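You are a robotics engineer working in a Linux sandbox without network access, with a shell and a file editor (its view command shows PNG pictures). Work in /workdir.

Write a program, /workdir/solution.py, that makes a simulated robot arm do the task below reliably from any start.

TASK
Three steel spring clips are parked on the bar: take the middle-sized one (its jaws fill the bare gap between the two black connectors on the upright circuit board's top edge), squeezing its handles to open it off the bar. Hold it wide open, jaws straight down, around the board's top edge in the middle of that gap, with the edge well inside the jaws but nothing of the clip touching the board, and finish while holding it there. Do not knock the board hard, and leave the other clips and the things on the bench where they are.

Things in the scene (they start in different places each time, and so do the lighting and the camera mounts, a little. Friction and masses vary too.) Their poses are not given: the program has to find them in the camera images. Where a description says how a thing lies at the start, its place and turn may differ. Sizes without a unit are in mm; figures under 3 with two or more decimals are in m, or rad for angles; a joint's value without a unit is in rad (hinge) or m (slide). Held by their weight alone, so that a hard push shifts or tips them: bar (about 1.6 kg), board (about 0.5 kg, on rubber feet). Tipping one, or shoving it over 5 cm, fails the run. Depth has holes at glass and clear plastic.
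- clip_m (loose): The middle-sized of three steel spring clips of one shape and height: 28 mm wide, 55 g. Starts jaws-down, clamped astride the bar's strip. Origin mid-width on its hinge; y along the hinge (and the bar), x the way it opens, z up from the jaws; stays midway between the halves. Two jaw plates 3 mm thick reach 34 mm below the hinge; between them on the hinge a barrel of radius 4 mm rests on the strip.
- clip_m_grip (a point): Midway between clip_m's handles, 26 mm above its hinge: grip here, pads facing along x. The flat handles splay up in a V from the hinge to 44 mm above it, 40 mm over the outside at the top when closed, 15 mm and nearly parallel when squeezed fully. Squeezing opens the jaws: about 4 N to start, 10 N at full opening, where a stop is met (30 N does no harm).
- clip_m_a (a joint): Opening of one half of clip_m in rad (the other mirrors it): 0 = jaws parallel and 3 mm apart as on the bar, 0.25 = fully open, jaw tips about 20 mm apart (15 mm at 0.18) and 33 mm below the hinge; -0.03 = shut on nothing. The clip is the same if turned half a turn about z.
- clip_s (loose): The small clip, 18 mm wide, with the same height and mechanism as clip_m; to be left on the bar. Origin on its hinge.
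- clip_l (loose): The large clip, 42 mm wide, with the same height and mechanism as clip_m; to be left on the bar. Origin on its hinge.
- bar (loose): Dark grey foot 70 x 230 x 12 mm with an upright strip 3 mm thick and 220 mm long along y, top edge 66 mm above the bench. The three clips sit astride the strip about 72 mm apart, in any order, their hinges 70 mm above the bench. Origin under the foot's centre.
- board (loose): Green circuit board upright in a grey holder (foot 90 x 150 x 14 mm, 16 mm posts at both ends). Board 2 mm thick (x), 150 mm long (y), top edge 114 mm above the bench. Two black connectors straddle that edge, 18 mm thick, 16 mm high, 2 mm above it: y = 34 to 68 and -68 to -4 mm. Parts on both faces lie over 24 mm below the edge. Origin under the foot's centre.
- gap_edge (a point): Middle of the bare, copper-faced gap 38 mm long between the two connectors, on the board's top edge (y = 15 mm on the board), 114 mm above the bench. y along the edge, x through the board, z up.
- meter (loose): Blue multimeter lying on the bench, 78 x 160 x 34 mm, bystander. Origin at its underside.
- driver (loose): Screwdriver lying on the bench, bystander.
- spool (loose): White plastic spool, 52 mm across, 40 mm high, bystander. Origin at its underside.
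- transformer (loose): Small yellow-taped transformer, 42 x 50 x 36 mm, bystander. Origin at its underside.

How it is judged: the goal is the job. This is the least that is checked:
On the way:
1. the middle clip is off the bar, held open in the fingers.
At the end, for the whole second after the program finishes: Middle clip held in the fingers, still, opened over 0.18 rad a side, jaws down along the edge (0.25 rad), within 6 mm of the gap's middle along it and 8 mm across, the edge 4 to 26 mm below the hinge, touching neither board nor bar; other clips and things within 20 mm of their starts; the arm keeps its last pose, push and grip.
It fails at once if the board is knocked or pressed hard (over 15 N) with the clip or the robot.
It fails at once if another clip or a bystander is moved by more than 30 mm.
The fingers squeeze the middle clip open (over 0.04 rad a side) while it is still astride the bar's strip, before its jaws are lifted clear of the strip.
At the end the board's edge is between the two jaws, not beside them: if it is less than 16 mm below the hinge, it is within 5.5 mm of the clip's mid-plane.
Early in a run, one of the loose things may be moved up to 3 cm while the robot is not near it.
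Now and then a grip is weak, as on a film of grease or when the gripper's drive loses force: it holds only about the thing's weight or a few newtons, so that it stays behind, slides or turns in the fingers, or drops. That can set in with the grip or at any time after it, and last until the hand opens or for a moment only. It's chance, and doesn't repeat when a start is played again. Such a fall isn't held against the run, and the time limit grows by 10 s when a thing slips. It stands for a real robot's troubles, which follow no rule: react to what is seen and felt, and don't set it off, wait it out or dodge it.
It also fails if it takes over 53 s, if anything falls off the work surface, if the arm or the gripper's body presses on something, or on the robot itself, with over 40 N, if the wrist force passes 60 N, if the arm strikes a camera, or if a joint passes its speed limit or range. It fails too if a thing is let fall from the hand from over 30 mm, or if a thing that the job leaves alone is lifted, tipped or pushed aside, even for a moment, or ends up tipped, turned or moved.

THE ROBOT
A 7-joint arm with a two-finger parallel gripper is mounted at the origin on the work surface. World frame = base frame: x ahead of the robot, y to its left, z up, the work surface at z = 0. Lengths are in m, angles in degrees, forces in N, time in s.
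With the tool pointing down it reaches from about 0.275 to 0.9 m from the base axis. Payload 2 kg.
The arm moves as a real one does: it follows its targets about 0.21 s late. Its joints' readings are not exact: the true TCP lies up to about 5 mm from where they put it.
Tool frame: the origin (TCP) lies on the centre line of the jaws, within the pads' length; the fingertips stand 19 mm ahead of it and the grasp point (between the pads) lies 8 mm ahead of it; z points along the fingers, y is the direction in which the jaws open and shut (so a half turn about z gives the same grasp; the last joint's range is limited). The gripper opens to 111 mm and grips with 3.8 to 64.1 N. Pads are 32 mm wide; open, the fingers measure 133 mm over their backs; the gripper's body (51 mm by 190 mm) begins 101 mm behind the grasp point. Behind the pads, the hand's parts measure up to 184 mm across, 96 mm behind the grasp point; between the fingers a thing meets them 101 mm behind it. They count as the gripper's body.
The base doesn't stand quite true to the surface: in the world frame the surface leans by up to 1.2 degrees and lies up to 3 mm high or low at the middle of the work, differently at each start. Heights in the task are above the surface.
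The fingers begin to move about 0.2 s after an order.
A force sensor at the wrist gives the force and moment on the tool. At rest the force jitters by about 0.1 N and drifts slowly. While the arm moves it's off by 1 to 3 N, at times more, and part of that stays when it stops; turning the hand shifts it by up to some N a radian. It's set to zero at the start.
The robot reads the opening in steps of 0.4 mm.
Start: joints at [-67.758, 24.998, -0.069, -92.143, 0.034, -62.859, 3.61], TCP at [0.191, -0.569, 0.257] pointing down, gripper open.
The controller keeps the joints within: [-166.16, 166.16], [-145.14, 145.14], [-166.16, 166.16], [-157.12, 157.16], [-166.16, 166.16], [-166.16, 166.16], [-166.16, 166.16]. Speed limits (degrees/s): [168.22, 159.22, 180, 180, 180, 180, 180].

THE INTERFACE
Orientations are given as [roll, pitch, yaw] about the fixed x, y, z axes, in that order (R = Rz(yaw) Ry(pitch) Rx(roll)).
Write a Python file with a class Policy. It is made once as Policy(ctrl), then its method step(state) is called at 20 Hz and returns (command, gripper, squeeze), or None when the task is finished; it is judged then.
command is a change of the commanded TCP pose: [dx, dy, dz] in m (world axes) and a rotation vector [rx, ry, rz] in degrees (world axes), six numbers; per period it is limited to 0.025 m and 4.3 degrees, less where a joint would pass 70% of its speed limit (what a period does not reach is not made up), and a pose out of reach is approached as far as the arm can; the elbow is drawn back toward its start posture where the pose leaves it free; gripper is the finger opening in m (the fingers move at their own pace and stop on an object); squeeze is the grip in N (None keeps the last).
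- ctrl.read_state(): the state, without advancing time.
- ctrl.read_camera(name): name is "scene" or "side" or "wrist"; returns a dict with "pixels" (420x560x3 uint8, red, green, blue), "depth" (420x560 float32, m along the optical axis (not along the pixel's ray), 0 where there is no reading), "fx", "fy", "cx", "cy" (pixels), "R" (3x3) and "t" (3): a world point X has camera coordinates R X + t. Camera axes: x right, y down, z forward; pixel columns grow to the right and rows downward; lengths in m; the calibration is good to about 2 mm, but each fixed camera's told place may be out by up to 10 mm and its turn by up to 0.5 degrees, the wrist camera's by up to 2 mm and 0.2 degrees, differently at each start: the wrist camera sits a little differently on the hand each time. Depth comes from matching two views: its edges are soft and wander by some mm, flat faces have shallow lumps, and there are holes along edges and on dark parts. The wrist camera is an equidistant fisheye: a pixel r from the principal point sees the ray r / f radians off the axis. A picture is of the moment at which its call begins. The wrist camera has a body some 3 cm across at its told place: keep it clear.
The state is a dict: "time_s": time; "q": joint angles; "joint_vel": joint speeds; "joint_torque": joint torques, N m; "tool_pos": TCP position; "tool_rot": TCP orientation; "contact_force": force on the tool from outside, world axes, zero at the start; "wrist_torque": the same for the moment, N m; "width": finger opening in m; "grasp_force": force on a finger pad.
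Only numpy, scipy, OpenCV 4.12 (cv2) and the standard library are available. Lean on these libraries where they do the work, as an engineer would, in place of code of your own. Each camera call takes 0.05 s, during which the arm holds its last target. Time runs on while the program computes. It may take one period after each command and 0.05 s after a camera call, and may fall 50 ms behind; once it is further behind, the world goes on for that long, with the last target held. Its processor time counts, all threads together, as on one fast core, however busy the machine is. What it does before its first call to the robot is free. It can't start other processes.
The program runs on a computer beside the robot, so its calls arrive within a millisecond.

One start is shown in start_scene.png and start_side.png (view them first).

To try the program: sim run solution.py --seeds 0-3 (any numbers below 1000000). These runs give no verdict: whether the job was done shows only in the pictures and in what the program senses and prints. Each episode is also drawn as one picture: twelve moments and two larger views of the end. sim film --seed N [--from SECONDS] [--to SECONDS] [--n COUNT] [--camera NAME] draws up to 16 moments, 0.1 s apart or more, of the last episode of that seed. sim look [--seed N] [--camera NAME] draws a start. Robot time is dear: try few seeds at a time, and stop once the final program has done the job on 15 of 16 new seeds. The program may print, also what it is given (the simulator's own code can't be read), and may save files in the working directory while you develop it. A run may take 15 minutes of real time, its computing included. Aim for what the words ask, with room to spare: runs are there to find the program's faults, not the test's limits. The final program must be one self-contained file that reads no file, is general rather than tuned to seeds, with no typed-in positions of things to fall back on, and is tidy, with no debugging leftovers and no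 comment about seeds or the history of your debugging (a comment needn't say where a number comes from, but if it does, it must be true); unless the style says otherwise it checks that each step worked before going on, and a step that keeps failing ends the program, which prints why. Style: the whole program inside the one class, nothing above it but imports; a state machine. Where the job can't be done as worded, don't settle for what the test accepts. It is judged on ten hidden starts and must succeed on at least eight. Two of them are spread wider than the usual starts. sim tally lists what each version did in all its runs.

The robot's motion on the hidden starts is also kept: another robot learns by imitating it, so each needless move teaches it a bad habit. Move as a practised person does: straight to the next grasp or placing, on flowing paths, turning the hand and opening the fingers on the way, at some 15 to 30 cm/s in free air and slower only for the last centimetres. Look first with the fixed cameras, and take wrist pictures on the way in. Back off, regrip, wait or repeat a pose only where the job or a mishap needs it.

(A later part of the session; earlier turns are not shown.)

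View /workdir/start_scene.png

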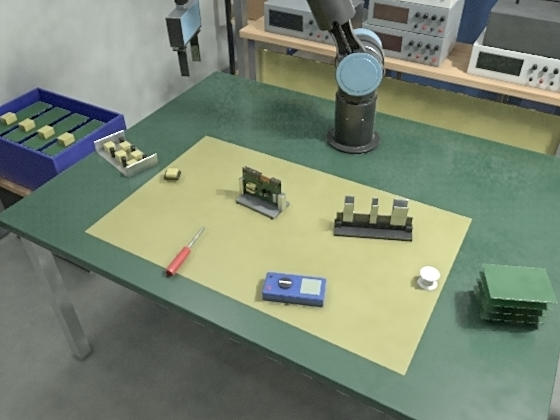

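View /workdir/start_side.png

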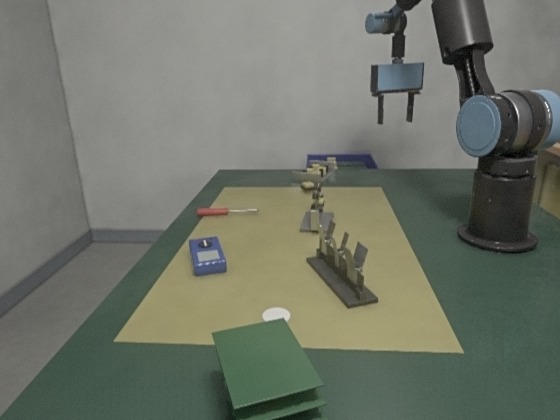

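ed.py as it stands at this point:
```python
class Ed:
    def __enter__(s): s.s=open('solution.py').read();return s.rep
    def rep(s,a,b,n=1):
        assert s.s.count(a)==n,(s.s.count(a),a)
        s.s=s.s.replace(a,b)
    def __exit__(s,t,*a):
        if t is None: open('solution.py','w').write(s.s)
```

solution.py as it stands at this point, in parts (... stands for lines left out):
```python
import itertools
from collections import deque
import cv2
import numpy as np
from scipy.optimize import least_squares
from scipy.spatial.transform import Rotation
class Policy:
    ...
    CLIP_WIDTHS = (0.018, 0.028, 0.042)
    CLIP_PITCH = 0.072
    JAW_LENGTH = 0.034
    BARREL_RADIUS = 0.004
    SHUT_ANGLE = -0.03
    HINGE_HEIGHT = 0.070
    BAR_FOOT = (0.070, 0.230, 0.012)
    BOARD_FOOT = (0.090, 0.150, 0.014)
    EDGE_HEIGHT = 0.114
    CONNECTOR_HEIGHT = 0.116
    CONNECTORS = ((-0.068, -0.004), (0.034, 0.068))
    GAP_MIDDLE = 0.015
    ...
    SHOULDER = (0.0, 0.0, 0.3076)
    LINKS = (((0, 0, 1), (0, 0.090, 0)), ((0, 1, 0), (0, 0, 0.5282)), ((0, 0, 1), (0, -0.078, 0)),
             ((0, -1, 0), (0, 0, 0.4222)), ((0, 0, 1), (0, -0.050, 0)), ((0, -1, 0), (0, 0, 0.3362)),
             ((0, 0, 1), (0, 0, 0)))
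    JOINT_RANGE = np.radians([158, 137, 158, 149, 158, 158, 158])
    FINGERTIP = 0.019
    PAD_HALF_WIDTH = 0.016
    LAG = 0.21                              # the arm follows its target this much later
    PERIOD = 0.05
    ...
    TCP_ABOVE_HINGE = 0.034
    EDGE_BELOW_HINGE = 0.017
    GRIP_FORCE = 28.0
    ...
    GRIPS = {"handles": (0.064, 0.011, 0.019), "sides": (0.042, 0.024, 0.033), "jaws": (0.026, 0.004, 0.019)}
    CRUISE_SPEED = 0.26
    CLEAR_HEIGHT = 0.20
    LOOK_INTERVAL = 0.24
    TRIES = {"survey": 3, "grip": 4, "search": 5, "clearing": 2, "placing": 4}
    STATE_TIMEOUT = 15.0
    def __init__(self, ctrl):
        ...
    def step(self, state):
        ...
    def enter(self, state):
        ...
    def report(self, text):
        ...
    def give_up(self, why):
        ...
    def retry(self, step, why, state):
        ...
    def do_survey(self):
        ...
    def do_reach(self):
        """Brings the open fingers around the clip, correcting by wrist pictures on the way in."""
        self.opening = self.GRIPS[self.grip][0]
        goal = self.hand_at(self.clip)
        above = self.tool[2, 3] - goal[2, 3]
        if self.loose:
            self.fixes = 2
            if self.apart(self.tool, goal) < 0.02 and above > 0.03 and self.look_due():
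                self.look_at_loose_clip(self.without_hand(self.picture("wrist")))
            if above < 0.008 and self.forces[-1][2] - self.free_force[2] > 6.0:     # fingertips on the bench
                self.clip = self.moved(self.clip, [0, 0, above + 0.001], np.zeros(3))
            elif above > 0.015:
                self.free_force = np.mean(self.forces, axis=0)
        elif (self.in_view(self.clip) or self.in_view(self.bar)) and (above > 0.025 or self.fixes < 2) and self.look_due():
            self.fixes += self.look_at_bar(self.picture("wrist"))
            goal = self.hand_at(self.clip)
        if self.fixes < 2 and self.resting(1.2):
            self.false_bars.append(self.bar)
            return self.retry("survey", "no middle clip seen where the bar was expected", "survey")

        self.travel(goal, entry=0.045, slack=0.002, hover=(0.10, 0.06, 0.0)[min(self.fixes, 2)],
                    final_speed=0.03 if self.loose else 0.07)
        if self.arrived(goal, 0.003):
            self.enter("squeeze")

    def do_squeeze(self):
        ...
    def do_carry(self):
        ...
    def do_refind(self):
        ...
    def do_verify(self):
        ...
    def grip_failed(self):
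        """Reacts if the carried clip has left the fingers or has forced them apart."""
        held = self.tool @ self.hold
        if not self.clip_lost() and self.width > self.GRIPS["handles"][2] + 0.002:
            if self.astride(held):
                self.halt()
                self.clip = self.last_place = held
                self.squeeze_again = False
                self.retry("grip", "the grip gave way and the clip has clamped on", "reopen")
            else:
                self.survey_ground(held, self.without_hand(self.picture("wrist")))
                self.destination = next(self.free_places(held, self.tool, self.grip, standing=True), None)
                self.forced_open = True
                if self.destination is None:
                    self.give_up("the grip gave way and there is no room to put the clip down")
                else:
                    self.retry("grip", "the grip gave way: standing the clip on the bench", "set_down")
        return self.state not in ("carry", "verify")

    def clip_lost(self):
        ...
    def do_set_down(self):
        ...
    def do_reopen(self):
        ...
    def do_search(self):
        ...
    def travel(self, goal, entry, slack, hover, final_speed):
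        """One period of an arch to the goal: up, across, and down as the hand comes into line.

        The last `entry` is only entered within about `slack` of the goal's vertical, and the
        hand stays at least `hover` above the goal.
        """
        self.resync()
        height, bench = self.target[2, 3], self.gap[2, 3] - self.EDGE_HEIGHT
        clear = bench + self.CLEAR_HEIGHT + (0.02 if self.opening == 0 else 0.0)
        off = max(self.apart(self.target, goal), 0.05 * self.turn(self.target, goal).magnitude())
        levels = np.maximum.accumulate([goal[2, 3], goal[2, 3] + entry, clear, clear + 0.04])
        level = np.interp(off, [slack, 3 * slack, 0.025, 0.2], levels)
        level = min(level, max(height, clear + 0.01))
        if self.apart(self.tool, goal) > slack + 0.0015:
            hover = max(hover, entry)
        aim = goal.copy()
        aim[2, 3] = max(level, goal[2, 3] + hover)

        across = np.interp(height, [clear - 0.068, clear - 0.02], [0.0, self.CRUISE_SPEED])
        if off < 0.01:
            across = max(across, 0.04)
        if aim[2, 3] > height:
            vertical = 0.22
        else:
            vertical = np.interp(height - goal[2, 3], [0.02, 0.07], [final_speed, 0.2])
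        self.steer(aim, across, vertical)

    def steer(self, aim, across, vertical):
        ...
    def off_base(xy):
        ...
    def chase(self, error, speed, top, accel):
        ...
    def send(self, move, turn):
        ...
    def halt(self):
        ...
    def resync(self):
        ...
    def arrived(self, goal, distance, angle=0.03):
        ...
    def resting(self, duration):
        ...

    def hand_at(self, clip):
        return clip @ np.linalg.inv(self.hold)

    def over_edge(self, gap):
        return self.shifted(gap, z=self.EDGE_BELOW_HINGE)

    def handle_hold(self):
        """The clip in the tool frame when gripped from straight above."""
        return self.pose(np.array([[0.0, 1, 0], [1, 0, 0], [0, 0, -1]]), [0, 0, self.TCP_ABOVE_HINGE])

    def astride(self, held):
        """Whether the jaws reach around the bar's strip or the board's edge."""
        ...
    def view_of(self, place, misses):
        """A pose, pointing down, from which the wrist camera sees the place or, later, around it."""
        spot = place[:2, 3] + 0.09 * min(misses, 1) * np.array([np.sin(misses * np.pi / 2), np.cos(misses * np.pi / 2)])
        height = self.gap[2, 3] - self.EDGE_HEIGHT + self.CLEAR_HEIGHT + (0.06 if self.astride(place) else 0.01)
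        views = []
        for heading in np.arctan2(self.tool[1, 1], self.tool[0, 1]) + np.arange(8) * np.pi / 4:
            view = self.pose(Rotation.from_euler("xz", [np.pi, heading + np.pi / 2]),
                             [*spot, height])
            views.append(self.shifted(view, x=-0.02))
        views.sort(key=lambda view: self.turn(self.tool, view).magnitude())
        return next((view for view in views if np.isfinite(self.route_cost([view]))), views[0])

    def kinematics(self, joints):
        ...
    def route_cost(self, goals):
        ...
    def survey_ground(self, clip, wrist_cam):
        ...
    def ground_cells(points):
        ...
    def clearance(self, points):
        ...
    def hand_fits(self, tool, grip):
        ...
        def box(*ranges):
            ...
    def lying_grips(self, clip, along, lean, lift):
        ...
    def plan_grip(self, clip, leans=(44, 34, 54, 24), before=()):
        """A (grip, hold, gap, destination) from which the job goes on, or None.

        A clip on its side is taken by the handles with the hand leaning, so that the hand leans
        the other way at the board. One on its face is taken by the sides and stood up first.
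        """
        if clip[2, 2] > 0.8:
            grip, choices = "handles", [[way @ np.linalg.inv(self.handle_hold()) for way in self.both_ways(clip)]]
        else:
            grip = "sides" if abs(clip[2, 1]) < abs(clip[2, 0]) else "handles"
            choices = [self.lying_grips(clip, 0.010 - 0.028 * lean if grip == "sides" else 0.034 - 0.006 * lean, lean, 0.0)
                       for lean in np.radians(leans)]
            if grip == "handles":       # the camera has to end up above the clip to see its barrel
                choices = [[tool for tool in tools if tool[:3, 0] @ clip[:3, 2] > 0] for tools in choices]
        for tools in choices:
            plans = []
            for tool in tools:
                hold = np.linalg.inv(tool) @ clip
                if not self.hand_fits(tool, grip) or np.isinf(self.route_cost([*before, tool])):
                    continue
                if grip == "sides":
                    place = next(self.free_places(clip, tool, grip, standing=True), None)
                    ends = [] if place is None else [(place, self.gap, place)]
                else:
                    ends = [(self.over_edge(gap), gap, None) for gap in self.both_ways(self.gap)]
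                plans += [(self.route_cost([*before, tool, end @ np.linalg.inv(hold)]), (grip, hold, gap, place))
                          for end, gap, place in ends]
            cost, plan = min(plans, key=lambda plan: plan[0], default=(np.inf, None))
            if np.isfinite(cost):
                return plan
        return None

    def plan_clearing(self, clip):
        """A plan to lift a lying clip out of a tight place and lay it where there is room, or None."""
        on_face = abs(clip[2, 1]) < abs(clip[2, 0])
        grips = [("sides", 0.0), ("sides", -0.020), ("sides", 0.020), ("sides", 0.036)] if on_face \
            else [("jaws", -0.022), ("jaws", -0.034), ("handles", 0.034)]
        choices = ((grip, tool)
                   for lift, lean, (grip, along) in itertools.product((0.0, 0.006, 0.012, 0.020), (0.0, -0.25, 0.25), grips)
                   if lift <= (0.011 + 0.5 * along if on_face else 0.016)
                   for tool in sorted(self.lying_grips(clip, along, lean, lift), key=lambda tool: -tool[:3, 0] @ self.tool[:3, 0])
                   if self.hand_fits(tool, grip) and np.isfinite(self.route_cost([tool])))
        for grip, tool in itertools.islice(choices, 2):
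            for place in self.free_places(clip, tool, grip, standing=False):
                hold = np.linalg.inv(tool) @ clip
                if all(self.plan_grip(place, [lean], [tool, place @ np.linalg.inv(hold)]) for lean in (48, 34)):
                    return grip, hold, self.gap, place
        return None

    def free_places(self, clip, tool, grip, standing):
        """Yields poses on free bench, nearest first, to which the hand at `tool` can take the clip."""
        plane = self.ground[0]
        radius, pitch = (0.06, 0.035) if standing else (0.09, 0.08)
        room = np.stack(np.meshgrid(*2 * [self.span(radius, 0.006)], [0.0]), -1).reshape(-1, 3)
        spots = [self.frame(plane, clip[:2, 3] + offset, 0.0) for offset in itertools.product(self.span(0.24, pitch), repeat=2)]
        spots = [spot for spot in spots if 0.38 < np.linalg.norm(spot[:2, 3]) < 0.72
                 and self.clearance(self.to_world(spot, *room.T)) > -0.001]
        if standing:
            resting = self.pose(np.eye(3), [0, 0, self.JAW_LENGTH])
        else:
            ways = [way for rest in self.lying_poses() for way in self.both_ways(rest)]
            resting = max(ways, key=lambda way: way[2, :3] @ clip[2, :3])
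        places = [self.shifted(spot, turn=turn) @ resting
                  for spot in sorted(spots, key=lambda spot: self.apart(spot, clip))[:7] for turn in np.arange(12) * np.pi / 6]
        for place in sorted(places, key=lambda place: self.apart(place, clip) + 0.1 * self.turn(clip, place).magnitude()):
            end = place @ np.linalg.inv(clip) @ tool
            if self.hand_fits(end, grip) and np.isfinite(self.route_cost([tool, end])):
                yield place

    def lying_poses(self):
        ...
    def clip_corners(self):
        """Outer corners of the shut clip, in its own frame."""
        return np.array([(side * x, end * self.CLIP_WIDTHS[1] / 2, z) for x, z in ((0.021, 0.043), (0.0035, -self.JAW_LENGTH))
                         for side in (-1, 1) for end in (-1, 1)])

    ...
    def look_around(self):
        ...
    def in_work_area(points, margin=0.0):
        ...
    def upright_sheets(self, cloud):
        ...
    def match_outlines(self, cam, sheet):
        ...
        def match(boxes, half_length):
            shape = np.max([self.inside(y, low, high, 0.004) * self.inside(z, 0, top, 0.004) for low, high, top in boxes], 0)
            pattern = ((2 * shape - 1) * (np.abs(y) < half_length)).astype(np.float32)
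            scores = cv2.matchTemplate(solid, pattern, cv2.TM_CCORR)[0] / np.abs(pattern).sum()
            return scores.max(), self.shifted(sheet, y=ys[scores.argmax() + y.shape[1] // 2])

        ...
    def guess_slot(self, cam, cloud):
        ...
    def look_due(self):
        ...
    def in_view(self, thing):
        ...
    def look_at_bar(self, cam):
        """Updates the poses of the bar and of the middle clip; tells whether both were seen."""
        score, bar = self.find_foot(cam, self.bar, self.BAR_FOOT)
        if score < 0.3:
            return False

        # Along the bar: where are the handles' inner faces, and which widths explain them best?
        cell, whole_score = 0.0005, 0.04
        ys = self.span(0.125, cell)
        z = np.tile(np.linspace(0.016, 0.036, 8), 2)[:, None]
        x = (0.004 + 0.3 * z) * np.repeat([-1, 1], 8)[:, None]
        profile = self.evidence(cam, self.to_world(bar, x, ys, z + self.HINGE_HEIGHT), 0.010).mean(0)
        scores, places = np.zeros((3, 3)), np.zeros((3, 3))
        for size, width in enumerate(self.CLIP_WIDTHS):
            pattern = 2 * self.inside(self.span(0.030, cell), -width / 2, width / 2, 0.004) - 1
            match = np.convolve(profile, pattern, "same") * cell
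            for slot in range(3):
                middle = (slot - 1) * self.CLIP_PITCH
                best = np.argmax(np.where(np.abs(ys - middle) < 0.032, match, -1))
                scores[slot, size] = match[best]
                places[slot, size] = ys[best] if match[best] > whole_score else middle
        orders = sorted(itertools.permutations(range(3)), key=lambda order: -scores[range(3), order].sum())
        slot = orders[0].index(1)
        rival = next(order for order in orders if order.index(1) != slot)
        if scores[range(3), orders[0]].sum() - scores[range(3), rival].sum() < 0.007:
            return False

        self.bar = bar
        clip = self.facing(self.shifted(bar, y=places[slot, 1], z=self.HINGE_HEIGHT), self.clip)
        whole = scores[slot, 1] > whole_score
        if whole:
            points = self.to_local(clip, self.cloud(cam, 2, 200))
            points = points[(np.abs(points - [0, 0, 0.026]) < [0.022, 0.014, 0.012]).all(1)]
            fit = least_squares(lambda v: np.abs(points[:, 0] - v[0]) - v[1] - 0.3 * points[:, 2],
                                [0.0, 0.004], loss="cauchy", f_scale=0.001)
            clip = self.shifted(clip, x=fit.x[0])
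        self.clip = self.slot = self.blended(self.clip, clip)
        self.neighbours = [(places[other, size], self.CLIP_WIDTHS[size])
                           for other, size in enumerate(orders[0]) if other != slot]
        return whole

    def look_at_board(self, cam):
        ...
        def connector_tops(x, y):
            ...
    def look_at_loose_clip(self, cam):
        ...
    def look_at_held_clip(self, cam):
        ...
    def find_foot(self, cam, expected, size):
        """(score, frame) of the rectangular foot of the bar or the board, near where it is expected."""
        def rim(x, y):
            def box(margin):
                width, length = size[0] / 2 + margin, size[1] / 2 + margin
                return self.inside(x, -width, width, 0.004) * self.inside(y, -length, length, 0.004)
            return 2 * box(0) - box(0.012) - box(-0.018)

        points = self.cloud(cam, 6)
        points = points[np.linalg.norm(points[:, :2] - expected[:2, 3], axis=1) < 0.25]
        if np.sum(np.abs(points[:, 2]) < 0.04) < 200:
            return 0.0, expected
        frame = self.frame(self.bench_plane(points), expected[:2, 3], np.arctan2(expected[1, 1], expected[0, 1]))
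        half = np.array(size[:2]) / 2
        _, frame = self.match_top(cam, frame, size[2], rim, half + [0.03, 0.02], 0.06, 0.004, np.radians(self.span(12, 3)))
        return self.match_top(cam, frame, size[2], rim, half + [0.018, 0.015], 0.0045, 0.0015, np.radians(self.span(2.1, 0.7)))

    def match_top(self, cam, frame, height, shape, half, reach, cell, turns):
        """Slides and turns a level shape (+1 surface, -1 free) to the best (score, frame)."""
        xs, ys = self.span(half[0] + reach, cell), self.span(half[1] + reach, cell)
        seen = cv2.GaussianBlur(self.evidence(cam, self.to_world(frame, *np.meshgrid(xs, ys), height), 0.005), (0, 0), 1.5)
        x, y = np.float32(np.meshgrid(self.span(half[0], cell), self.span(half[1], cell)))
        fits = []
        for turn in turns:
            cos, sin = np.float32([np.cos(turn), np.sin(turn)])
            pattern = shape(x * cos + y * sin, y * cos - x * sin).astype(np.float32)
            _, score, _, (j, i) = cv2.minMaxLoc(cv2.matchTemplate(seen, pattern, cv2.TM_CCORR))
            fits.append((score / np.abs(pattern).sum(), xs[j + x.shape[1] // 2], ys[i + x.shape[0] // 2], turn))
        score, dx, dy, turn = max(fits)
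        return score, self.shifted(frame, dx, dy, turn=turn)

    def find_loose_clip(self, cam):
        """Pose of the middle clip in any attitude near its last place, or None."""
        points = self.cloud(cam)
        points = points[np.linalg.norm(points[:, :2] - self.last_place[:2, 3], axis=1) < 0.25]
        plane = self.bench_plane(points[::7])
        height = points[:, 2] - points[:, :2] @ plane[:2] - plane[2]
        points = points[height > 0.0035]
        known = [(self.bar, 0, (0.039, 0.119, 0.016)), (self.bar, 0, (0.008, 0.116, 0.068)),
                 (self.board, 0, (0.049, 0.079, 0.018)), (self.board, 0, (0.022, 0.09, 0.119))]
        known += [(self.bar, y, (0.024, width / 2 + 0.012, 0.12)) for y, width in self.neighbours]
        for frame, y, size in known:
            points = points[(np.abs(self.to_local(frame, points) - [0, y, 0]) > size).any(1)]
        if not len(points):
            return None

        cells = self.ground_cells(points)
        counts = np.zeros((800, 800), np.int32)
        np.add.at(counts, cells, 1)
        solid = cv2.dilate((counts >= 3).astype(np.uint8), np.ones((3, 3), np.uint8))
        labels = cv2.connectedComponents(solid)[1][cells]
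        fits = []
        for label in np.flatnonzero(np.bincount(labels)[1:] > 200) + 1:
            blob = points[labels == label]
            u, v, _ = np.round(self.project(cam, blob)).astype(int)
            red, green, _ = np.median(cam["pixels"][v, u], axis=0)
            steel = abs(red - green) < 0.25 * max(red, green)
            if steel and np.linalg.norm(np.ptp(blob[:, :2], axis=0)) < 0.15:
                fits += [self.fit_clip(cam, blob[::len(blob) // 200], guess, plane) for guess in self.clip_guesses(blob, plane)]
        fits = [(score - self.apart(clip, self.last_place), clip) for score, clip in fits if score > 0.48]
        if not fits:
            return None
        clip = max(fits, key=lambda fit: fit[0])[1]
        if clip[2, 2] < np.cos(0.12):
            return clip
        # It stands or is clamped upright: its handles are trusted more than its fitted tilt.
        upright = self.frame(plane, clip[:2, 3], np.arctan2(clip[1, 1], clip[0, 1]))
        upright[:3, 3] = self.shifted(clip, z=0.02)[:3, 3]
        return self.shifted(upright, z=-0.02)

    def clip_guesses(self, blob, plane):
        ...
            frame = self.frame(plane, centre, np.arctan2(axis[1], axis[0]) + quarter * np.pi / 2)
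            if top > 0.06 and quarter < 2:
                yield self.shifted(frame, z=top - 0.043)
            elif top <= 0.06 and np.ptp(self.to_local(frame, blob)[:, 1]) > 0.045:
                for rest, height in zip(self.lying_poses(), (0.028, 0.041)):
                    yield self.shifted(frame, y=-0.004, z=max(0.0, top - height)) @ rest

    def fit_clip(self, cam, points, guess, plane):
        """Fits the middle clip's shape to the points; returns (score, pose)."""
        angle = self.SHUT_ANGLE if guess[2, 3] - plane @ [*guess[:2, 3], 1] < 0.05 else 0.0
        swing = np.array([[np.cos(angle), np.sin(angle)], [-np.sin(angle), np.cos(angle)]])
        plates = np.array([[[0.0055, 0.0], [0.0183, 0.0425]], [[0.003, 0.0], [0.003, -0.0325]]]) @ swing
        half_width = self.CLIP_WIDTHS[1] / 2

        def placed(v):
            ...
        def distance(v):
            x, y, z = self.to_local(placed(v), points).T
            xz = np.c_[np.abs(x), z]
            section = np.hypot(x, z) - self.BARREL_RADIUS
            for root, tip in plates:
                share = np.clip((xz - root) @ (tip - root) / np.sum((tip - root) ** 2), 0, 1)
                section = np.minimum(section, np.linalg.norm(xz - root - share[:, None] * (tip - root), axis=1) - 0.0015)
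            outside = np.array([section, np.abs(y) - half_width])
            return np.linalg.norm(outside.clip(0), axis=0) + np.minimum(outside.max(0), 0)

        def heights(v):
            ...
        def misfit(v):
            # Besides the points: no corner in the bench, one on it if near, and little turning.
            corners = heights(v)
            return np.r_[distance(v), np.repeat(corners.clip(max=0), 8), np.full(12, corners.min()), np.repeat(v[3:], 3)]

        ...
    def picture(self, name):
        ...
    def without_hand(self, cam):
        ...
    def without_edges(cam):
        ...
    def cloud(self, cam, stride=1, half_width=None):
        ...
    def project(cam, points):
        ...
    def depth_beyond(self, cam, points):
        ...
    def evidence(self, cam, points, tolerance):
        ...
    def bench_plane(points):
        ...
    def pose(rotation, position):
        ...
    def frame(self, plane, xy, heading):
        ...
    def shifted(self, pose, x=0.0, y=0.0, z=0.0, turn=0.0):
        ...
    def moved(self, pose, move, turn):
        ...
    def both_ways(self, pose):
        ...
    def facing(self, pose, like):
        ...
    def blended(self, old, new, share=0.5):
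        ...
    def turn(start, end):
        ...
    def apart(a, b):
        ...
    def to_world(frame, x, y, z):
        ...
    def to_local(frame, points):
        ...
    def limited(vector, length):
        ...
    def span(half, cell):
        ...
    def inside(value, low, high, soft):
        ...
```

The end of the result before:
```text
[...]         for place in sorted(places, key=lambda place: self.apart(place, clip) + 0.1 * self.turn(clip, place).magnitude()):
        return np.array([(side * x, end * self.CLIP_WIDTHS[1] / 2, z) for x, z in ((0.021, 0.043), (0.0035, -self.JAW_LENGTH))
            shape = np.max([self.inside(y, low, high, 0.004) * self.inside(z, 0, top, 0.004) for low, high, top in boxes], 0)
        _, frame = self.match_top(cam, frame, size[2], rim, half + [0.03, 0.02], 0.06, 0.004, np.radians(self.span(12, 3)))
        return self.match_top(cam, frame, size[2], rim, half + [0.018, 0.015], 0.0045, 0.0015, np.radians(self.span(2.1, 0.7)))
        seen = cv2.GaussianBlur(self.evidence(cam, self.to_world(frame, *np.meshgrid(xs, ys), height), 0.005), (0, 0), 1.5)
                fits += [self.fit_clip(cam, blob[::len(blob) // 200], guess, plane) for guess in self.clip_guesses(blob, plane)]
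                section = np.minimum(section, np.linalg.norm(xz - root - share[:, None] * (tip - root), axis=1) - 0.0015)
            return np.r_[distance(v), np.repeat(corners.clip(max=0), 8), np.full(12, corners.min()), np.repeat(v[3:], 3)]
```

```bash
cd /workdir; python3 - <<'E'
from ed import Ed
with Ed() as rep:
    rep("            if self.astride(held):\n                self.halt()","            if self.astride(held) and self.astride(self.target @ self.hold):\n                self.halt()")
    rep("        if off < 0.01:\n","        if off < 0.01 or height > level - 0.005:\n")
    rep("clear, clear + 0.04])","clear, clear + 0.06])")
    rep("0.025, 0.2], levels)","0.025, 0.3], levels)")
    rep('''        if whole:
            points = self.to_local(clip, self.cloud(cam, 2, 200))
            points = points[(np.abs(points - [0, 0, 0.026]) < [0.022, 0.014, 0.012]).all(1)]
            fit''','''        points = self.to_local(clip, self.cloud(cam, 2, 200))
        points = points[(np.abs(points - [0, 0, 0.026]) < [0.022, 0.014, 0.012]).all(1)]
        if whole and len(points) > 20:      # across the bar: the middle of the handles' V
            fit''')
    rep('''        self.bar = bar
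''','''        # The bench's height is better seen from here than by the fixed cameras.
        self.bar = bar
        self.gap = self.shifted(self.gap, z=self.EDGE_HEIGHT - self.to_local(bar, self.gap[:3, 3])[2])
''')
    rep('''        if self.loose:
            self.fixes = 2
''','''        bar_in_view = self.in_view(self.clip) or self.in_view(self.bar)
        if self.loose:
            self.fixes = 2
''')
    rep("elif (self.in_view(self.clip) or self.in_view(self.bar)) and","elif bar_in_view and")
    rep('''            choices = [self.lying_grips(clip, 0.010 - 0.028 * lean if grip == "sides" else 0.034 - 0.006 * lean, lean, 0.0)
                       for lean in np.radians(leans)]
''','''            along, per_lean = (0.010, -0.028) if grip == "sides" else (0.034, -0.006)
            choices = [self.lying_grips(clip, along + per_lean * lean, lean, 0.0) for lean in np.radians(leans)]
''')
    rep('''        choices = ((grip, tool)
                   for lift, lean, (grip, along) in itertools.product((0.0, 0.006, 0.012, 0.020), (0.0, -0.25, 0.25), grips)
                   if lift <= (0.011 + 0.5 * along if on_face else 0.016)
                   for tool in sorted(self.lying_grips(clip, along, lean, lift), key=lambda tool: -tool[:3, 0] @ self.tool[:3, 0])
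''','''        variants = itertools.product((0.0, 0.006, 0.012, 0.020), (0.0, -0.25, 0.25), grips)
        choices = ((grip, tool) for lift, lean, (grip, along) in variants
                   if lift <= (0.011 + 0.5 * along if on_face else 0.016)
                   for tool in sorted(self.lying_grips(clip, along, lean, lift), key=self.turn_needed)
''')
    rep("views.sort(key=lambda view: self.turn(self.tool, view).magnitude())","views.sort(key=self.turn_needed)")
    rep('''    def handle_hold(self):''','''    def turn_needed(self, tool):
        return self.turn(self.tool, tool).magnitude()

    def handle_hold(self):''')
    rep('''        spots = [self.frame(plane, clip[:2, 3] + offset, 0.0) for offset in itertools.product(self.span(0.24, pitch), repeat=2)]
''','''        offsets = sorted(itertools.product(self.span(0.24, pitch), repeat=2), key=np.linalg.norm)
        spots = [self.frame(plane, clip[:2, 3] + offset, 0.0) for offset in offsets]
''')
    rep('''        places = [self.shifted(spot, turn=turn) @ resting
                  for spot in sorted(spots, key=lambda spot: self.apart(spot, clip))[:7] for turn in np.arange(12) * np.pi / 6]
        for place in sorted(places, key=lambda place: self.apart(place, clip) + 0.1 * self.turn(clip, place).magnitude()):
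''','''        places = [self.shifted(spot, turn=turn) @ resting for spot in spots[:7] for turn in np.arange(12) * np.pi / 6]
        places.sort(key=lambda place: self.apart(place, clip) + 0.1 * self.turn(clip, place).magnitude())
        for place in places:
''')
    rep('''        return np.array([(side * x, end * self.CLIP_WIDTHS[1] / 2, z) for x, z in ((0.021, 0.043), (0.0035, -self.JAW_LENGTH))
                         for side in (-1, 1) for end in (-1, 1)])''','''        tips, half_width = ((0.021, 0.043), (0.0035, -self.JAW_LENGTH)), self.CLIP_WIDTHS[1] / 2
        return np.array([(side * x, y, z) for x, z in tips for side in (-1, 1) for y in (-half_width, half_width)])''')
    rep('''self.inside(z, 0, top, 0.004) for low, high, top in boxes], 0)''','''self.inside(z, 0, top, 0.004)
                            for low, high, top in boxes], 0)''')
    rep('''        _, frame = self.match_top(cam, frame, size[2], rim, half + [0.03, 0.02], 0.06, 0.004, np.radians(self.span(12, 3)))
        return self.match_top(cam, frame, size[2], rim, half + [0.018, 0.015], 0.0045, 0.0015, np.radians(self.span(2.1, 0.7)))''','''        coarse, fine = np.radians(self.span(12, 3)), np.radians(self.span(2.1, 0.7))
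        _, frame = self.match_top(cam, frame, size[2], rim, half + [0.03, 0.02], 0.06, 0.004, coarse)
        return self.match_top(cam, frame, size[2], rim, half + [0.018, 0.015], 0.0045, 0.0015, fine)''')
    rep('''        seen = cv2.GaussianBlur(self.evidence(cam, self.to_world(frame, *np.meshgrid(xs, ys), height), 0.005), (0, 0), 1.5)
''','''        seen = self.evidence(cam, self.to_world(frame, *np.meshgrid(xs, ys), height), 0.005)
        seen = cv2.GaussianBlur(seen, (0, 0), 1.5)
''')
    rep('''guess, plane) for guess in self.clip_guesses(blob, plane)]''','''guess, plane)
                         for guess in self.clip_guesses(blob, plane)]''')
    rep('''                section = np.minimum(section, np.linalg.norm(xz - root - share[:, None] * (tip - root), axis=1) - 0.0015)
''','''                nearest = root + share[:, None] * (tip - root)
                section = np.minimum(section, np.linalg.norm(xz - nearest, axis=1) - 0.0015)
''')
    rep('''np.full(12, corners.min()), np.repeat(v[3:], 3)]''','''np.full(12, corners.min()),
                         np.repeat(v[3:], 3)]''')
E
awk 'length>120' solution.py; sed -n '422,$p' solution.py; sim run solution.py --seeds 100-103
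```

```text
        return clip @ np.linalg.inv(self.hold)

    def over_edge(self, gap):
        return self.shifted(gap, z=self.EDGE_BELOW_HINGE)

    def turn_needed(self, tool):
        return self.turn(self.tool, tool).magnitude()

    def handle_hold(self):
        """The clip in the tool frame when gripped from straight above."""
        return self.pose(np.array([[0.0, 1, 0], [1, 0, 0], [0, 0, -1]]), [0, 0, self.TCP_ABOVE_HINGE])

    def astride(self, held):
        """Whether the jaws reach around the bar's strip or the board's edge."""
        strip_top = self.shifted(self.slot, z=-self.BARREL_RADIUS)
        places = (self.to_local(edge, held[:3, 3]) for edge in (strip_top, self.gap))
        return any(abs(x) < 0.012 and abs(y) < 0.03 and z < self.JAW_LENGTH - 0.008 for x, y, z in places)

    def view_of(self, place, misses):
        """A pose, pointing down, from which the wrist camera sees the place or, later, around it."""
        spot = place[:2, 3] + 0.09 * min(misses, 1) * np.array([np.sin(misses * np.pi / 2), np.cos(misses * np.pi / 2)])
        height = self.gap[2, 3] - self.EDGE_HEIGHT + self.CLEAR_HEIGHT + (0.06 if self.astride(place) else 0.01)
        views = []
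        for heading in np.arctan2(self.tool[1, 1], self.tool[0, 1]) + np.arange(8) * np.pi / 4:
            view = self.pose(Rotation.from_euler("xz", [np.pi, heading + np.pi / 2]),
                             [*spot, height])
            views.append(self.shifted(view, x=-0.02))
        views.sort(key=self.turn_needed)
        return next((view for view in views if np.isfinite(self.route_cost([view]))), views[0])

    def kinematics(self, joints):
        """The tool's pose and its Jacobian."""
        rotation, position, axes, origins = np.eye(3), np.array(self.SHOULDER), [], []
        for angle, (axis, offset) in zip(joints, self.LINKS):
            axes.append(rotation @ axis)
            origins.append(position)
            rotation = rotation @ cv2.Rodrigues(angle * np.array(axis, float))[0]
            position = position + rotation @ offset
        jacobian = np.hstack([np.cross(axes, position - np.array(origins)), axes]).T
        return self.pose(rotation * [-1, -1, 1], position), jacobian

    def route_cost(self, goals):
        """Joint travel for going straight through the goals; infinite if the arm cannot."""
        joints, cost = self.joints.copy(), 0.0
        for goal in goals:
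            for left in (8, 7, 6, 5, 4, 3, 2, 1, 1):
                tool, jacobian = self.kinematics(joints)
                error = np.r_[goal[:3, 3] - tool[:3, 3], self.turn(tool, goal).as_rotvec()] / left
                error[:2] += self.off_base(tool[:2, 3] + error[:2])
                elbow = -joints[2] / left
                change = np.linalg.lstsq(np.vstack([jacobian, np.eye(7)[2]]), np.r_[error, elbow], rcond=None)[0]
                joints += change
                cost += np.linalg.norm(change)
                if (np.abs(joints) > self.JOINT_RANGE).any() or max(joints[3], joints[5]) > -0.25:
                    return np.inf
        return cost

    def survey_ground(self, clip, wrist_cam):
        """Makes a height map, in 3 mm cells, of everything on the bench but the clip."""
        far = self.cloud(self.without_edges(self.picture("scene")))
        far = far[np.linalg.norm(far[:, :2] - clip[:2, 3], axis=1) > 0.15]
        parts = []
        for points, least in ((far, 0.02), (self.cloud(self.without_edges(wrist_cam)), 0.005)):
            points = points[self.in_work_area(points, 0.15)]
            plane = self.bench_plane(points[::11])
            height = points[:, 2] - points[:, :2] @ plane[:2] - plane[2]
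            own = (np.abs(self.to_local(clip, points) - [0, 0, 0.005]) < [0.028, 0.021, 0.046]).all(1)
            parts.append(np.c_[points[:, :2], height][(height > least) & (height < 0.125) & ~own])
        # Thin parts show badly in depth, so those of the bar and the board are drawn in.
        tops = [(self.board, 0.0, (0.010, 0.076, 0.116)), (self.board, 0.0, (0.012, 0.084, 0.08)),
                (self.bar, 0.0, (0.002, 0.110, 0.066))]
        tops += [(self.bar, y, (0.020, width / 2, 0.114)) for y, width in self.neighbours]
        for frame, y, (half_x, half_y, top) in tops:
            grid = np.meshgrid(self.span(half_x, 0.002), y + self.span(half_y, 0.002))
            points = self.to_world(frame, *grid, 0.0).reshape(-1, 3)
            parts.append(np.c_[points[:, :2], np.full(len(points), top)])
        points = np.vstack(parts)
        ground = np.zeros((800, 800), np.float32)
        np.maximum.at(ground, self.ground_cells(points), points[:, 2])
        self.ground = (plane, cv2.dilate(ground, np.ones((3, 3), np.uint8)))

    @staticmethod
    def ground_cells(points):
        return tuple(np.clip((points[:, :2] / 0.003 + 400).astype(int), 0, 799).T)

    def clearance(self, points):
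        """Least height of the points above the obstacles below them."""
        plane, ground = self.ground
        return np.min(points[:, 2] - points[:, :2] @ plane[:2] - plane[2] - ground[self.ground_cells(points)])

    def hand_fits(self, tool, grip):
        """Whether the hand, with the fingers open, can come straight down to this pose."""
        def box(*ranges):
            return self.to_world(tool, *np.meshgrid(*[np.linspace(*r) for r in ranges])).reshape(-1, 3)
        inner, pad = self.GRIPS[grip][0] / 2, self.PAD_HALF_WIDTH
        fingers = [box((-pad, pad, 7), (side * inner, side * (inner + 0.012), 3), (-0.09, self.FINGERTIP, 16))
                   for side in (-1, 1)]
        bulk = [box((-0.032, 0.032, 10), (-0.10, 0.10, 26), (-0.20, -0.088, 12)),      # body
                box((0.06, 0.11, 7), (-0.025, 0.025, 7), (-0.205, -0.155, 7)),         # camera
                box((-0.06, 0.06, 12), (-0.10, 0.10, 20), (-0.40, -0.26, 12))]         # wrist
        return self.clearance(np.vstack(fingers)) > 0.002 and self.clearance(np.vstack(bulk)) > 0.004

    def lying_grips(self, clip, along, lean, lift):
        """The two tool poses that close across the more level axis of a lying clip.

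        The fingertips are `along` from the hinge toward the handles' tops and `lift` above their
        deepest place; the hand leans toward the handles.
        """
        on_face = abs(clip[2, 1]) < abs(clip[2, 0])
        closing = clip[:3, 1 if on_face else 0]
        down = closing[2] * closing - [0, 0, 1]
        down /= np.linalg.norm(down)
        to_jaws = np.cross(closing, down)
        to_jaws *= -np.sign(to_jaws @ clip[:3, 2])
        underside = 0.007 + 0.1 * along + 0.2 * max(along, 0) if on_face else 0.010
        tip = self.shifted(clip, z=along)[:3, 3] + down * (underside - lift - self.PAD_HALF_WIDTH * abs(np.sin(lean)))
        z = np.cos(lean) * down + np.sin(lean) * to_jaws
        return [self.pose(np.c_[np.cross(y, z), y, z], tip - self.FINGERTIP * z) for y in (closing, -closing)]

    def plan_grip(self, clip, leans=(44, 34, 54, 24), before=()):
        """A (grip, hold, gap, destination) from which the job goes on, or None.

        A clip on its side is taken by the handles with the hand leaning, so that the hand leans
        the other way at the board. One on its face is taken by the sides and stood up first.
        """
        if clip[2, 2] > 0.8:
            grip, choices = "handles", [[way @ np.linalg.inv(self.handle_hold()) for way in self.both_ways(clip)]]
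        else:
            grip = "sides" if abs(clip[2, 1]) < abs(clip[2, 0]) else "handles"
            along, per_lean = (0.010, -0.028) if grip == "sides" else (0.034, -0.006)
            choices = [self.lying_grips(clip, along + per_lean * lean, lean, 0.0) for lean in np.radians(leans)]
            if grip == "handles":       # the camera has to end up above the clip to see its barrel
                choices = [[tool for tool in tools if tool[:3, 0] @ clip[:3, 2] > 0] for tools in choices]
        for tools in choices:
            plans = []
            for tool in tools:
                hold = np.linalg.inv(tool) @ clip
                if not self.hand_fits(tool, grip) or np.isinf(self.route_cost([*before, tool])):
                    continue
                if grip == "sides":
                    place = next(self.free_places(clip, tool, grip, standing=True), None)
                    ends = [] if place is None else [(place, self.gap, place)]
                else:
                    ends = [(self.over_edge(gap), gap, None) for gap in self.both_ways(self.gap)]
                plans += [(self.route_cost([*before, tool, end @ np.linalg.inv(hold)]), (grip, hold, gap, place))
                          for end, gap, place in ends]
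            cost, plan = min(plans, key=lambda plan: plan[0], default=(np.inf, None))
            if np.isfinite(cost):
                return plan
        return None

    def plan_clearing(self, clip):
        """A plan to lift a lying clip out of a tight place and lay it where there is room, or None."""
        on_face = abs(clip[2, 1]) < abs(clip[2, 0])
        grips = [("sides", 0.0), ("sides", -0.020), ("sides", 0.020), ("sides", 0.036)] if on_face \
            else [("jaws", -0.022), ("jaws", -0.034), ("handles", 0.034)]
        variants = itertools.product((0.0, 0.006, 0.012, 0.020), (0.0, -0.25, 0.25), grips)
        choices = ((grip, tool) for lift, lean, (grip, along) in variants
                   if lift <= (0.011 + 0.5 * along if on_face else 0.016)
                   for tool in sorted(self.lying_grips(clip, along, lean, lift), key=self.turn_needed)
                   if self.hand_fits(tool, grip) and np.isfinite(self.route_cost([tool])))
        for grip, tool in itertools.islice(choices, 2):
            for place in self.free_places(clip, tool, grip, standing=False):
                hold = np.linalg.inv(tool) @ clip
                if all(self.plan_grip(place, [lean], [tool, place @ np.linalg.inv(hold)]) for lean in (48, 34)):
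                    return grip, hold, self.gap, place
        return None

    def free_places(self, clip, tool, grip, standing):
        """Yields poses on free bench, nearest first, to which the hand at `tool` can take the clip."""
        plane = self.ground[0]
        radius, pitch = (0.06, 0.035) if standing else (0.09, 0.08)
        room = np.stack(np.meshgrid(*2 * [self.span(radius, 0.006)], [0.0]), -1).reshape(-1, 3)
        offsets = sorted(itertools.product(self.span(0.24, pitch), repeat=2), key=np.linalg.norm)
        spots = [self.frame(plane, clip[:2, 3] + offset, 0.0) for offset in offsets]
        spots = [spot for spot in spots if 0.38 < np.linalg.norm(spot[:2, 3]) < 0.72
                 and self.clearance(self.to_world(spot, *room.T)) > -0.001]
        if standing:
            resting = self.pose(np.eye(3), [0, 0, self.JAW_LENGTH])
        else:
            ways = [way for rest in self.lying_poses() for way in self.both_ways(rest)]
            resting = max(ways, key=lambda way: way[2, :3] @ clip[2, :3])
        places = [self.shifted(spot, turn=turn) @ resting for spot in spots[:7] for turn in np.arange(12) * np.pi / 6]
        places.sort(key=lambda place: self.apart(place, clip) + 0.1 * self.turn(clip, place).magnitude())
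        for place in places:
            end = place @ np.linalg.inv(clip) @ tool
            if self.hand_fits(end, grip) and np.isfinite(self.route_cost([tool, end])):
                yield place

    def lying_poses(self):
        """The shut clip on the bench, handles toward y: on its side, and on a face."""
        return (self.pose(np.array([[-1.0, 0, 0], [0, 0, 1], [0, 1, 0]]), [0, 0, self.CLIP_WIDTHS[1] / 2]),
                self.pose(Rotation.from_euler("zx", [90, -77], degrees=True), [0, 0, 0.011]))

    def clip_corners(self):
        """Outer corners of the shut clip, in its own frame."""
        tips, half_width = ((0.021, 0.043), (0.0035, -self.JAW_LENGTH)), self.CLIP_WIDTHS[1] / 2
        return np.array([(side * x, y, z) for x, z in tips for side in (-1, 1) for y in (-half_width, half_width)])

    # ------------------------------------------------------------------ fixed cameras

    def look_around(self):
        """Candidates for the bar, (score, frame, picture, cloud), and for the board, (score, frame)."""
        bars, boards = [], []
        for name in ("scene", "side"):
            cam = self.picture(name)
            cloud = self.cloud(cam)
            for sheet in self.upright_sheets(cloud):
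                bar, board = self.match_outlines(cam, sheet)
                bars.append((*bar, cam, cloud))
                boards.append(board)
        return [bar for bar in bars if bar[0] > 0.25], [board for board in boards if board[0] > 0.25]

    @staticmethod
    def in_work_area(points, margin=0.0):
        x, y, z = points.T
        radius = np.hypot(x, y)
        return (x > 0.15 - margin) & (radius > 0.25 - margin) & (radius < 0.9 + margin) \
            & (np.abs(y) < 0.52 + margin) & (np.abs(z) < 0.16)

    def upright_sheets(self, cloud):
        """Frames of the thin upright things on the bench, by voting for line segments from above."""
        points = cloud[self.in_work_area(cloud)]
        plane = self.bench_plane(points[::11])
        height = points[:, 2] - points[:, :2] @ plane[:2] - plane[2]
        xy = points[(height > 0.045) & (height < 0.125), :2]
        sheets = []
        while len(sheets) < 4 and len(xy) > 60:
            lines = []
            for heading in np.radians(np.arange(0, 180, 4)):
                axes = np.array([[np.cos(heading), np.sin(heading)], [-np.sin(heading), np.cos(heading)]])
                cells = xy @ axes.T / 0.005
                low = cells.min(0)
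                index = (cells - low).astype(int)
                shape = index.max(0) + 1
                votes = np.bincount(np.ravel_multi_index(index.T, shape), minlength=shape.prod()).reshape(shape)
                votes = cv2.boxFilter(votes.astype(np.float32), -1, (3, 31), borderType=cv2.BORDER_CONSTANT)
                _, count, _, (j, i) = cv2.minMaxLoc(votes)
                lines.append((count, axes, (low + [i + 0.5, j + 0.5]) * 0.005 @ axes))
            _, axes, centre = max(lines, key=lambda line: line[0])
            along, across = np.abs((xy - centre) @ axes.T).T
            own = xy[(along < 0.10) & (across < 0.015)].astype(np.float32)
            dx, dy, x, y = cv2.fitLine(own, cv2.DIST_L1, 0, 0.001, 0.001).ravel()
            sheets.append(self.frame(plane, (x, y), np.arctan2(dy, dx)))
            xy = xy[(along > 0.10) | (across > 0.03)]
        return sheets

    def match_outlines(self, cam, sheet):
        """The best (score, frame) of the bar's outline in a sheet, and that of the board's."""
        ys, zs = self.span(0.21, 0.003), np.arange(0.030, 0.135, 0.003)
        beyond = self.depth_beyond(cam, self.to_world(sheet, 0.0, *np.meshgrid(ys, zs)))
        solid = np.where(beyond < -0.05, 0, np.clip((0.05 - beyond) / 0.025, -1, 1)).astype(np.float32)
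        y, z = np.meshgrid(self.span(0.126, 0.003), zs)
< truncated lines 254-414 >
...rse, fine = np.radians(self.span(12, 3)), np.radians(self.span(2.1, 0.7))
        _, frame = self.match_top(cam, frame, size[2], rim, half + [0.03, 0.02], 0.06, 0.004, coarse)
        return self.match_top(cam, frame, size[2], rim, half + [0.018, 0.015], 0.0045, 0.0015, fine)

    def match_top(self, cam, frame, height, shape, half, reach, cell, turns):
        """Slides and turns a level shape (+1 surface, -1 free) to the best (score, frame)."""
        xs, ys = self.span(half[0] + reach, cell), self.span(half[1] + reach, cell)
        seen = self.evidence(cam, self.to_world(frame, *np.meshgrid(xs, ys), height), 0.005)
        seen = cv2.GaussianBlur(seen, (0, 0), 1.5)
        x, y = np.float32(np.meshgrid(self.span(half[0], cell), self.span(half[1], cell)))
        fits = []
        for turn in turns:
            cos, sin = np.float32([np.cos(turn), np.sin(turn)])
            pattern = shape(x * cos + y * sin, y * cos - x * sin).astype(np.float32)
            _, score, _, (j, i) = cv2.minMaxLoc(cv2.matchTemplate(seen, pattern, cv2.TM_CCORR))
            fits.append((score / np.abs(pattern).sum(), xs[j + x.shape[1] // 2], ys[i + x.shape[0] // 2], turn))
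        score, dx, dy, turn = max(fits)
        return score, self.shifted(frame, dx, dy, turn=turn)

    def find_loose_clip(self, cam):
        """Pose of the middle clip in any attitude near its last place, or None."""
        points = self.cloud(cam)
        points = points[np.linalg.norm(points[:, :2] - self.last_place[:2, 3], axis=1) < 0.25]
        plane = self.bench_plane(points[::7])
        height = points[:, 2] - points[:, :2] @ plane[:2] - plane[2]
        points = points[height > 0.0035]
        known = [(self.bar, 0, (0.039, 0.119, 0.016)), (self.bar, 0, (0.008, 0.116, 0.068)),
                 (self.board, 0, (0.049, 0.079, 0.018)), (self.board, 0, (0.022, 0.09, 0.119))]
        known += [(self.bar, y, (0.024, width / 2 + 0.012, 0.12)) for y, width in self.neighbours]
        for frame, y, size in known:
            points = points[(np.abs(self.to_local(frame, points) - [0, y, 0]) > size).any(1)]
        if not len(points):
            return None

        cells = self.ground_cells(points)
        counts = np.zeros((800, 800), np.int32)
        np.add.at(counts, cells, 1)
        solid = cv2.dilate((counts >= 3).astype(np.uint8), np.ones((3, 3), np.uint8))
        labels = cv2.connectedComponents(solid)[1][cells]
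        fits = []
        for label in np.flatnonzero(np.bincount(labels)[1:] > 200) + 1:
            blob = points[labels == label]
            u, v, _ = np.round(self.project(cam, blob)).astype(int)
            red, green, _ = np.median(cam["pixels"][v, u], axis=0)
            steel = abs(red - green) < 0.25 * max(red, green)
            if steel and np.linalg.norm(np.ptp(blob[:, :2], axis=0)) < 0.15:
                fits += [self.fit_clip(cam, blob[::len(blob) // 200], guess, plane)
                         for guess in self.clip_guesses(blob, plane)]
        fits = [(score - self.apart(clip, self.last_place), clip) for score, clip in fits if score > 0.48]
        if not fits:
            return None
        clip = max(fits, key=lambda fit: fit[0])[1]
        if clip[2, 2] < np.cos(0.12):
            return clip
        # It stands or is clamped upright: its handles are trusted more than its fitted tilt.
        upright = self.frame(plane, clip[:2, 3], np.arctan2(clip[1, 1], clip[0, 1]))
        upright[:3, 3] = self.shifted(clip, z=0.02)[:3, 3]
        return self.shifted(upright, z=-0.02)

    def clip_guesses(self, blob, plane):
        """Starting poses for a blob: upright if it is tall, else on a face or on a side."""
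        centre = cv2.minAreaRect(blob[:, :2].astype(np.float32))[0]
        axis = np.linalg.eigh(np.cov(blob[:, :2].T))[1][:, 1]
        top = np.percentile(blob[:, 2] - blob[:, :2] @ plane[:2] - plane[2], 98)
        for quarter in range(4):
            frame = self.frame(plane, centre, np.arctan2(axis[1], axis[0]) + quarter * np.pi / 2)
            if top > 0.06 and quarter < 2:
                yield self.shifted(frame, z=top - 0.043)
            elif top <= 0.06 and np.ptp(self.to_local(frame, blob)[:, 1]) > 0.045:
                for rest, height in zip(self.lying_poses(), (0.028, 0.041)):
                    yield self.shifted(frame, y=-0.004, z=max(0.0, top - height)) @ rest

    def fit_clip(self, cam, points, guess, plane):
        """Fits the middle clip's shape to the points; returns (score, pose)."""
        angle = self.SHUT_ANGLE if guess[2, 3] - plane @ [*guess[:2, 3], 1] < 0.05 else 0.0
        swing = np.array([[np.cos(angle), np.sin(angle)], [-np.sin(angle), np.cos(angle)]])
        plates = np.array([[[0.0055, 0.0], [0.0183, 0.0425]], [[0.003, 0.0], [0.003, -0.0325]]]) @ swing
        half_width = self.CLIP_WIDTHS[1] / 2

        def placed(v):
            return guess @ self.pose(Rotation.from_rotvec(v[3:] / 0.03), v[:3])

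        def distance(v):
            x, y, z = self.to_local(placed(v), points).T
            xz = np.c_[np.abs(x), z]
            section = np.hypot(x, z) - self.BARREL_RADIUS
            for root, tip in plates:
                share = np.clip((xz - root) @ (tip - root) / np.sum((tip - root) ** 2), 0, 1)
                nearest = root + share[:, None] * (tip - root)
                section = np.minimum(section, np.linalg.norm(xz - nearest, axis=1) - 0.0015)
            outside = np.array([section, np.abs(y) - half_width])
            return np.linalg.norm(outside.clip(0), axis=0) + np.minimum(outside.max(0), 0)

        def heights(v):
            corners = self.to_world(placed(v), *self.clip_corners().T)
            return corners[:, 2] - corners[:, :2] @ plane[:2] - plane[2]

        def misfit(v):
            # Besides the points: no corner in the bench, one on it if near, and little turning.
            corners = heights(v)
            return np.r_[distance(v), np.repeat(corners.clip(max=0), 8), np.full(12, corners.min()),
                         np.repeat(v[3:], 3)]

        v = np.zeros(6)
        for scale in (0.003, 0.001):
            v = least_squares(misfit, v, loss="cauchy", f_scale=scale, x_scale=0.002, max_nfev=12).x
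        # The clip must explain the points, lie above the bench, and be seen wherever it would show.
        section = np.vstack([np.linspace(root, tip, 60) for root, tip in plates])
        x, z = np.vstack([section, section * [-1, 1]]).T[:, :, None]
        body = self.to_world(placed(v), x, self.span(half_width - 0.001, 0.0006), z)
        u, w, depth = self.project(cam, body)
        nearest_first = np.argsort(depth.ravel())
        _, front = np.unique((np.round(u) * 1000 + np.round(w)).ravel()[nearest_first], return_index=True)
        beyond = self.depth_beyond(cam, body).ravel()[nearest_first[front]]
        confirmed = 0.85 * np.mean((beyond > -0.007) & (beyond < 0.015)) + 0.15 * np.mean(np.abs(beyond) < 0.0015)
        return np.mean(np.abs(distance(v)) < 0.003) * confirmed * (heights(v).min() > -0.004), placed(v)

    # ------------------------------------------------------------------ pictures

    def picture(self, name):
        cam = dict(self.ctrl.read_camera(name), name=name)
        if name != "wrist":
            return cam
        self.last_look = self.now
        self.dt = 2 * self.PERIOD       # the arm stood for a period, which the next command makes up
        if self.state == "reach":
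            # The open pads lie evenly about the tool's axis, which shows the camera's sideways error.
            x, y, z = self.to_local(self.tool, self.cloud(cam, 2, 100)).T
            y = y[(np.abs(x) < 0.010) & (np.abs(z) < 0.012) & (np.abs(np.abs(y) - self.width / 2) < 0.006)]
            if min(np.sum(y > 0), np.sum(y < 0)) > 5:
                self.camera_offsets.append((np.median(y[y > 0]) + np.median(y[y < 0])) / 2)
        if self.camera_offsets:
            cam["t"] = cam["t"] + cam["R"] @ self.tool[:3, 1] * np.median(self.camera_offsets)
        return cam

    def without_hand(self, cam):
        """The wrist picture with no depth on the hand or on the soft edge around it."""
        tips = cam["R"][2] @ self.shifted(self.tool, x=-self.PAD_HALF_WIDTH, z=self.FINGERTIP)[:3, 3] + cam["t"][2]
        hand = (cam["depth"] > 0) & (cam["depth"] < tips + 0.004)
        hand = cv2.dilate(hand.astype(np.uint8), np.ones((13, 13), np.uint8))
        return dict(cam, depth=np.where(hand, np.float32(0), cam["depth"]))

    @staticmethod
    def without_edges(cam):
        """The picture with no depth at steps, where readings hang in the air."""
        step = cv2.morphologyEx(cam["depth"], cv2.MORPH_GRADIENT, np.ones((3, 3), np.uint8))
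        return dict(cam, depth=np.where(step > 0.014 * cam["depth"], np.float32(0), cam["depth"]))

    def cloud(self, cam, stride=1, half_width=None):
        """World points of the pixels that have a depth, in all columns or the middle ones."""
        if cam["name"] not in self.rays:
            v, u = np.indices(cam["depth"].shape)
            x, y = (u - cam["cx"]) / cam["fx"], (v - cam["cy"]) / cam["fy"]
            radius = np.hypot(x, y) + 1e-9
            stretch = np.tan(radius) / radius if cam["name"] == "wrist" else 1.0
            self.rays[cam["name"]] = np.dstack([x * stretch, y * stretch, np.ones_like(x)])
        middle = round(cam["cx"])
        half_width = half_width or middle
        window = np.s_[::stride, middle - half_width:middle + half_width:stride]
        depth = cam["depth"][window]
        points = (self.rays[cam["name"]][window] * depth[..., None]).reshape(-1, 3)
        return (np.compress(depth.ravel() > 0, points, axis=0) - cam["t"]) @ cam["R"]

    @staticmethod
    def project(cam, points):
        """Column, row and depth of world points."""
        x, y, z = np.moveaxis(points @ cam["R"].T + cam["t"], -1, 0)
        radius = np.hypot(x, y) + 1e-9
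        scale = np.arctan2(radius, z) / radius if cam["name"] == "wrist" else 1 / z
        return cam["cx"] + cam["fx"] * scale * x, cam["cy"] + cam["fy"] * scale * y, z

    def depth_beyond(self, cam, points):
        """How far beyond each point of a grid the camera sees; -1 where it has no reading."""
        u, v, z = self.project(cam, points)
        depth = cv2.remap(cam["depth"], u.astype(np.float32), v.astype(np.float32), cv2.INTER_NEAREST)
        return np.where(depth > 0, depth - z, -1.0)

    def evidence(self, cam, points, tolerance):
        """+1 where a surface is seen at the point, -1 where it is seen through, 0 where it is hidden."""
        beyond = self.depth_beyond(cam, points)
        return (np.abs(beyond) <= tolerance).astype(np.float32) - (beyond > tolerance)

    @staticmethod
    def bench_plane(points):
        """(a, b, c) of the bench's surface, z = a x + b y + c."""
        design = np.c_[points[:, :2], np.ones(len(points))]
        keep = np.abs(points[:, 2]) < 0.04
        for tolerance in (0.015, 0.008, 0.005, 0.004, 0.004):
            plane = np.linalg.lstsq(design[keep], points[keep, 2], rcond=None)[0]
            keep = np.abs(points[:, 2] - design @ plane) < tolerance
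        return plane

    # ------------------------------------------------------------------ geometry

    @staticmethod
    def pose(rotation, position):
        pose = np.eye(4)
        pose[:3, :3] = rotation.as_matrix() if isinstance(rotation, Rotation) else rotation
        pose[:3, 3] = position
        return pose

    def frame(self, plane, xy, heading):
        """A frame on the bench at xy, its y axis along the heading."""
        z = np.array([-plane[0], -plane[1], 1.0])
        x = np.cross([np.cos(heading), np.sin(heading), 0.0], z)
        axes = np.c_[x, np.cross(z, x), z]
        return self.pose(axes / np.linalg.norm(axes, axis=0), [*xy, plane @ [*xy, 1.0]])

    def shifted(self, pose, x=0.0, y=0.0, z=0.0, turn=0.0):
        """The pose shifted along its own axes, then turned about its z."""
        return pose @ self.pose(Rotation.from_rotvec([0, 0, turn]), [x, y, z])

    def moved(self, pose, move, turn):
        """The pose moved and turned about the world's axes."""
        return self.pose(Rotation.from_rotvec(turn).as_matrix() @ pose[:3, :3], pose[:3, 3] + move)

    def both_ways(self, pose):
        return pose, self.shifted(pose, turn=np.pi)

    def facing(self, pose, like):
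        return max(self.both_ways(pose), key=lambda way: way[:3, 1] @ like[:3, 1])

    def blended(self, old, new, share=0.5):
        """Averages two sightings, unless they differ by more than noise."""
        move = new[:3, 3] - old[:3, 3]
        if np.linalg.norm(move) > 0.003:
            return new
        return self.moved(old, share * move, share * self.turn(old, new).as_rotvec())

    @staticmethod
    def turn(start, end):
        return Rotation.from_matrix(end[:3, :3] @ start[:3, :3].T)

    @staticmethod
    def apart(a, b):
        return np.linalg.norm(a[:2, 3] - b[:2, 3])

    @staticmethod
    def to_world(frame, x, y, z):
        return np.stack(np.broadcast_arrays(x, y, z), -1) @ frame[:3, :3].T + frame[:3, 3]

    @staticmethod
    def to_local(frame, points):
        return (points - frame[:3, 3]) @ frame[:3, :3]

    @staticmethod
    def limited(vector, length):
        return vector * min(1.0, length / (np.linalg.norm(vector) + 1e-12))

    @staticmethod
    def span(half, cell):
        count = round(half / cell)
        return np.arange(-count, count + 1) * cell

    @staticmethod
    def inside(value, low, high, soft):
        return np.clip(np.minimum(value - low, high - value) / soft + 0.5, 0, 1)
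seed 100: ran (11.95 s)
  peaks (forces smoothed over 0.04 s; joint_speed as a share of its limit): {'wrist_N': 17.03, 'joint_speed': 0.23}
  printed:
     6.25 s: clip gripped
    10.60 s: holding the clip open around the edge; off by -0.1 mm across, -0.2 mm along, 0.2 mm in height; contact 0.2 N
seed 101: ran (9.25 s)
  peaks (forces smoothed over 0.04 s; joint_speed as a share of its limit): {'wrist_N': 15.67, 'joint_speed': 0.29}
  printed:
     4.50 s: clip gripped
     7.90 s: holding the clip open around the edge; off by 0.2 mm across, 0.2 mm along, 0.6 mm in height; contact 0.2 N
seed 102: ran (11.0 s)
  peaks (forces smoothed over 0.04 s; joint_speed as a share of its limit): {'wrist_N': 14.08, 'joint_speed': 0.32}
  printed:
     5.45 s: clip gripped
     9.65 s: holding the clip open around the edge; off by 0.0 mm across, 0.2 mm along, 0.6 mm in height; contact 0.2 N
seed 103: ran (9.3 s)
  peaks (forces smoothed over 0.04 s; joint_speed as a share of its limit): {'wrist_N': 14.77, 'joint_speed': 0.21}
  printed:
     4.75 s: clip gripped
     7.95 s: holding the clip open around the edge; off by 0.3 mm across, 0.1 mm along, 0.3 mm in height; contact 0.2 N
seed 100 drawn, picture: /workdir/pics/film_47_100.png
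seed 101 drawn, picture: /workdir/pics/film_47_101.png
seed 102 drawn, picture: /workdir/pics/film_47_102.png
seed 103 drawn, picture: /workdir/pics/film_47_103.png
4 run
```

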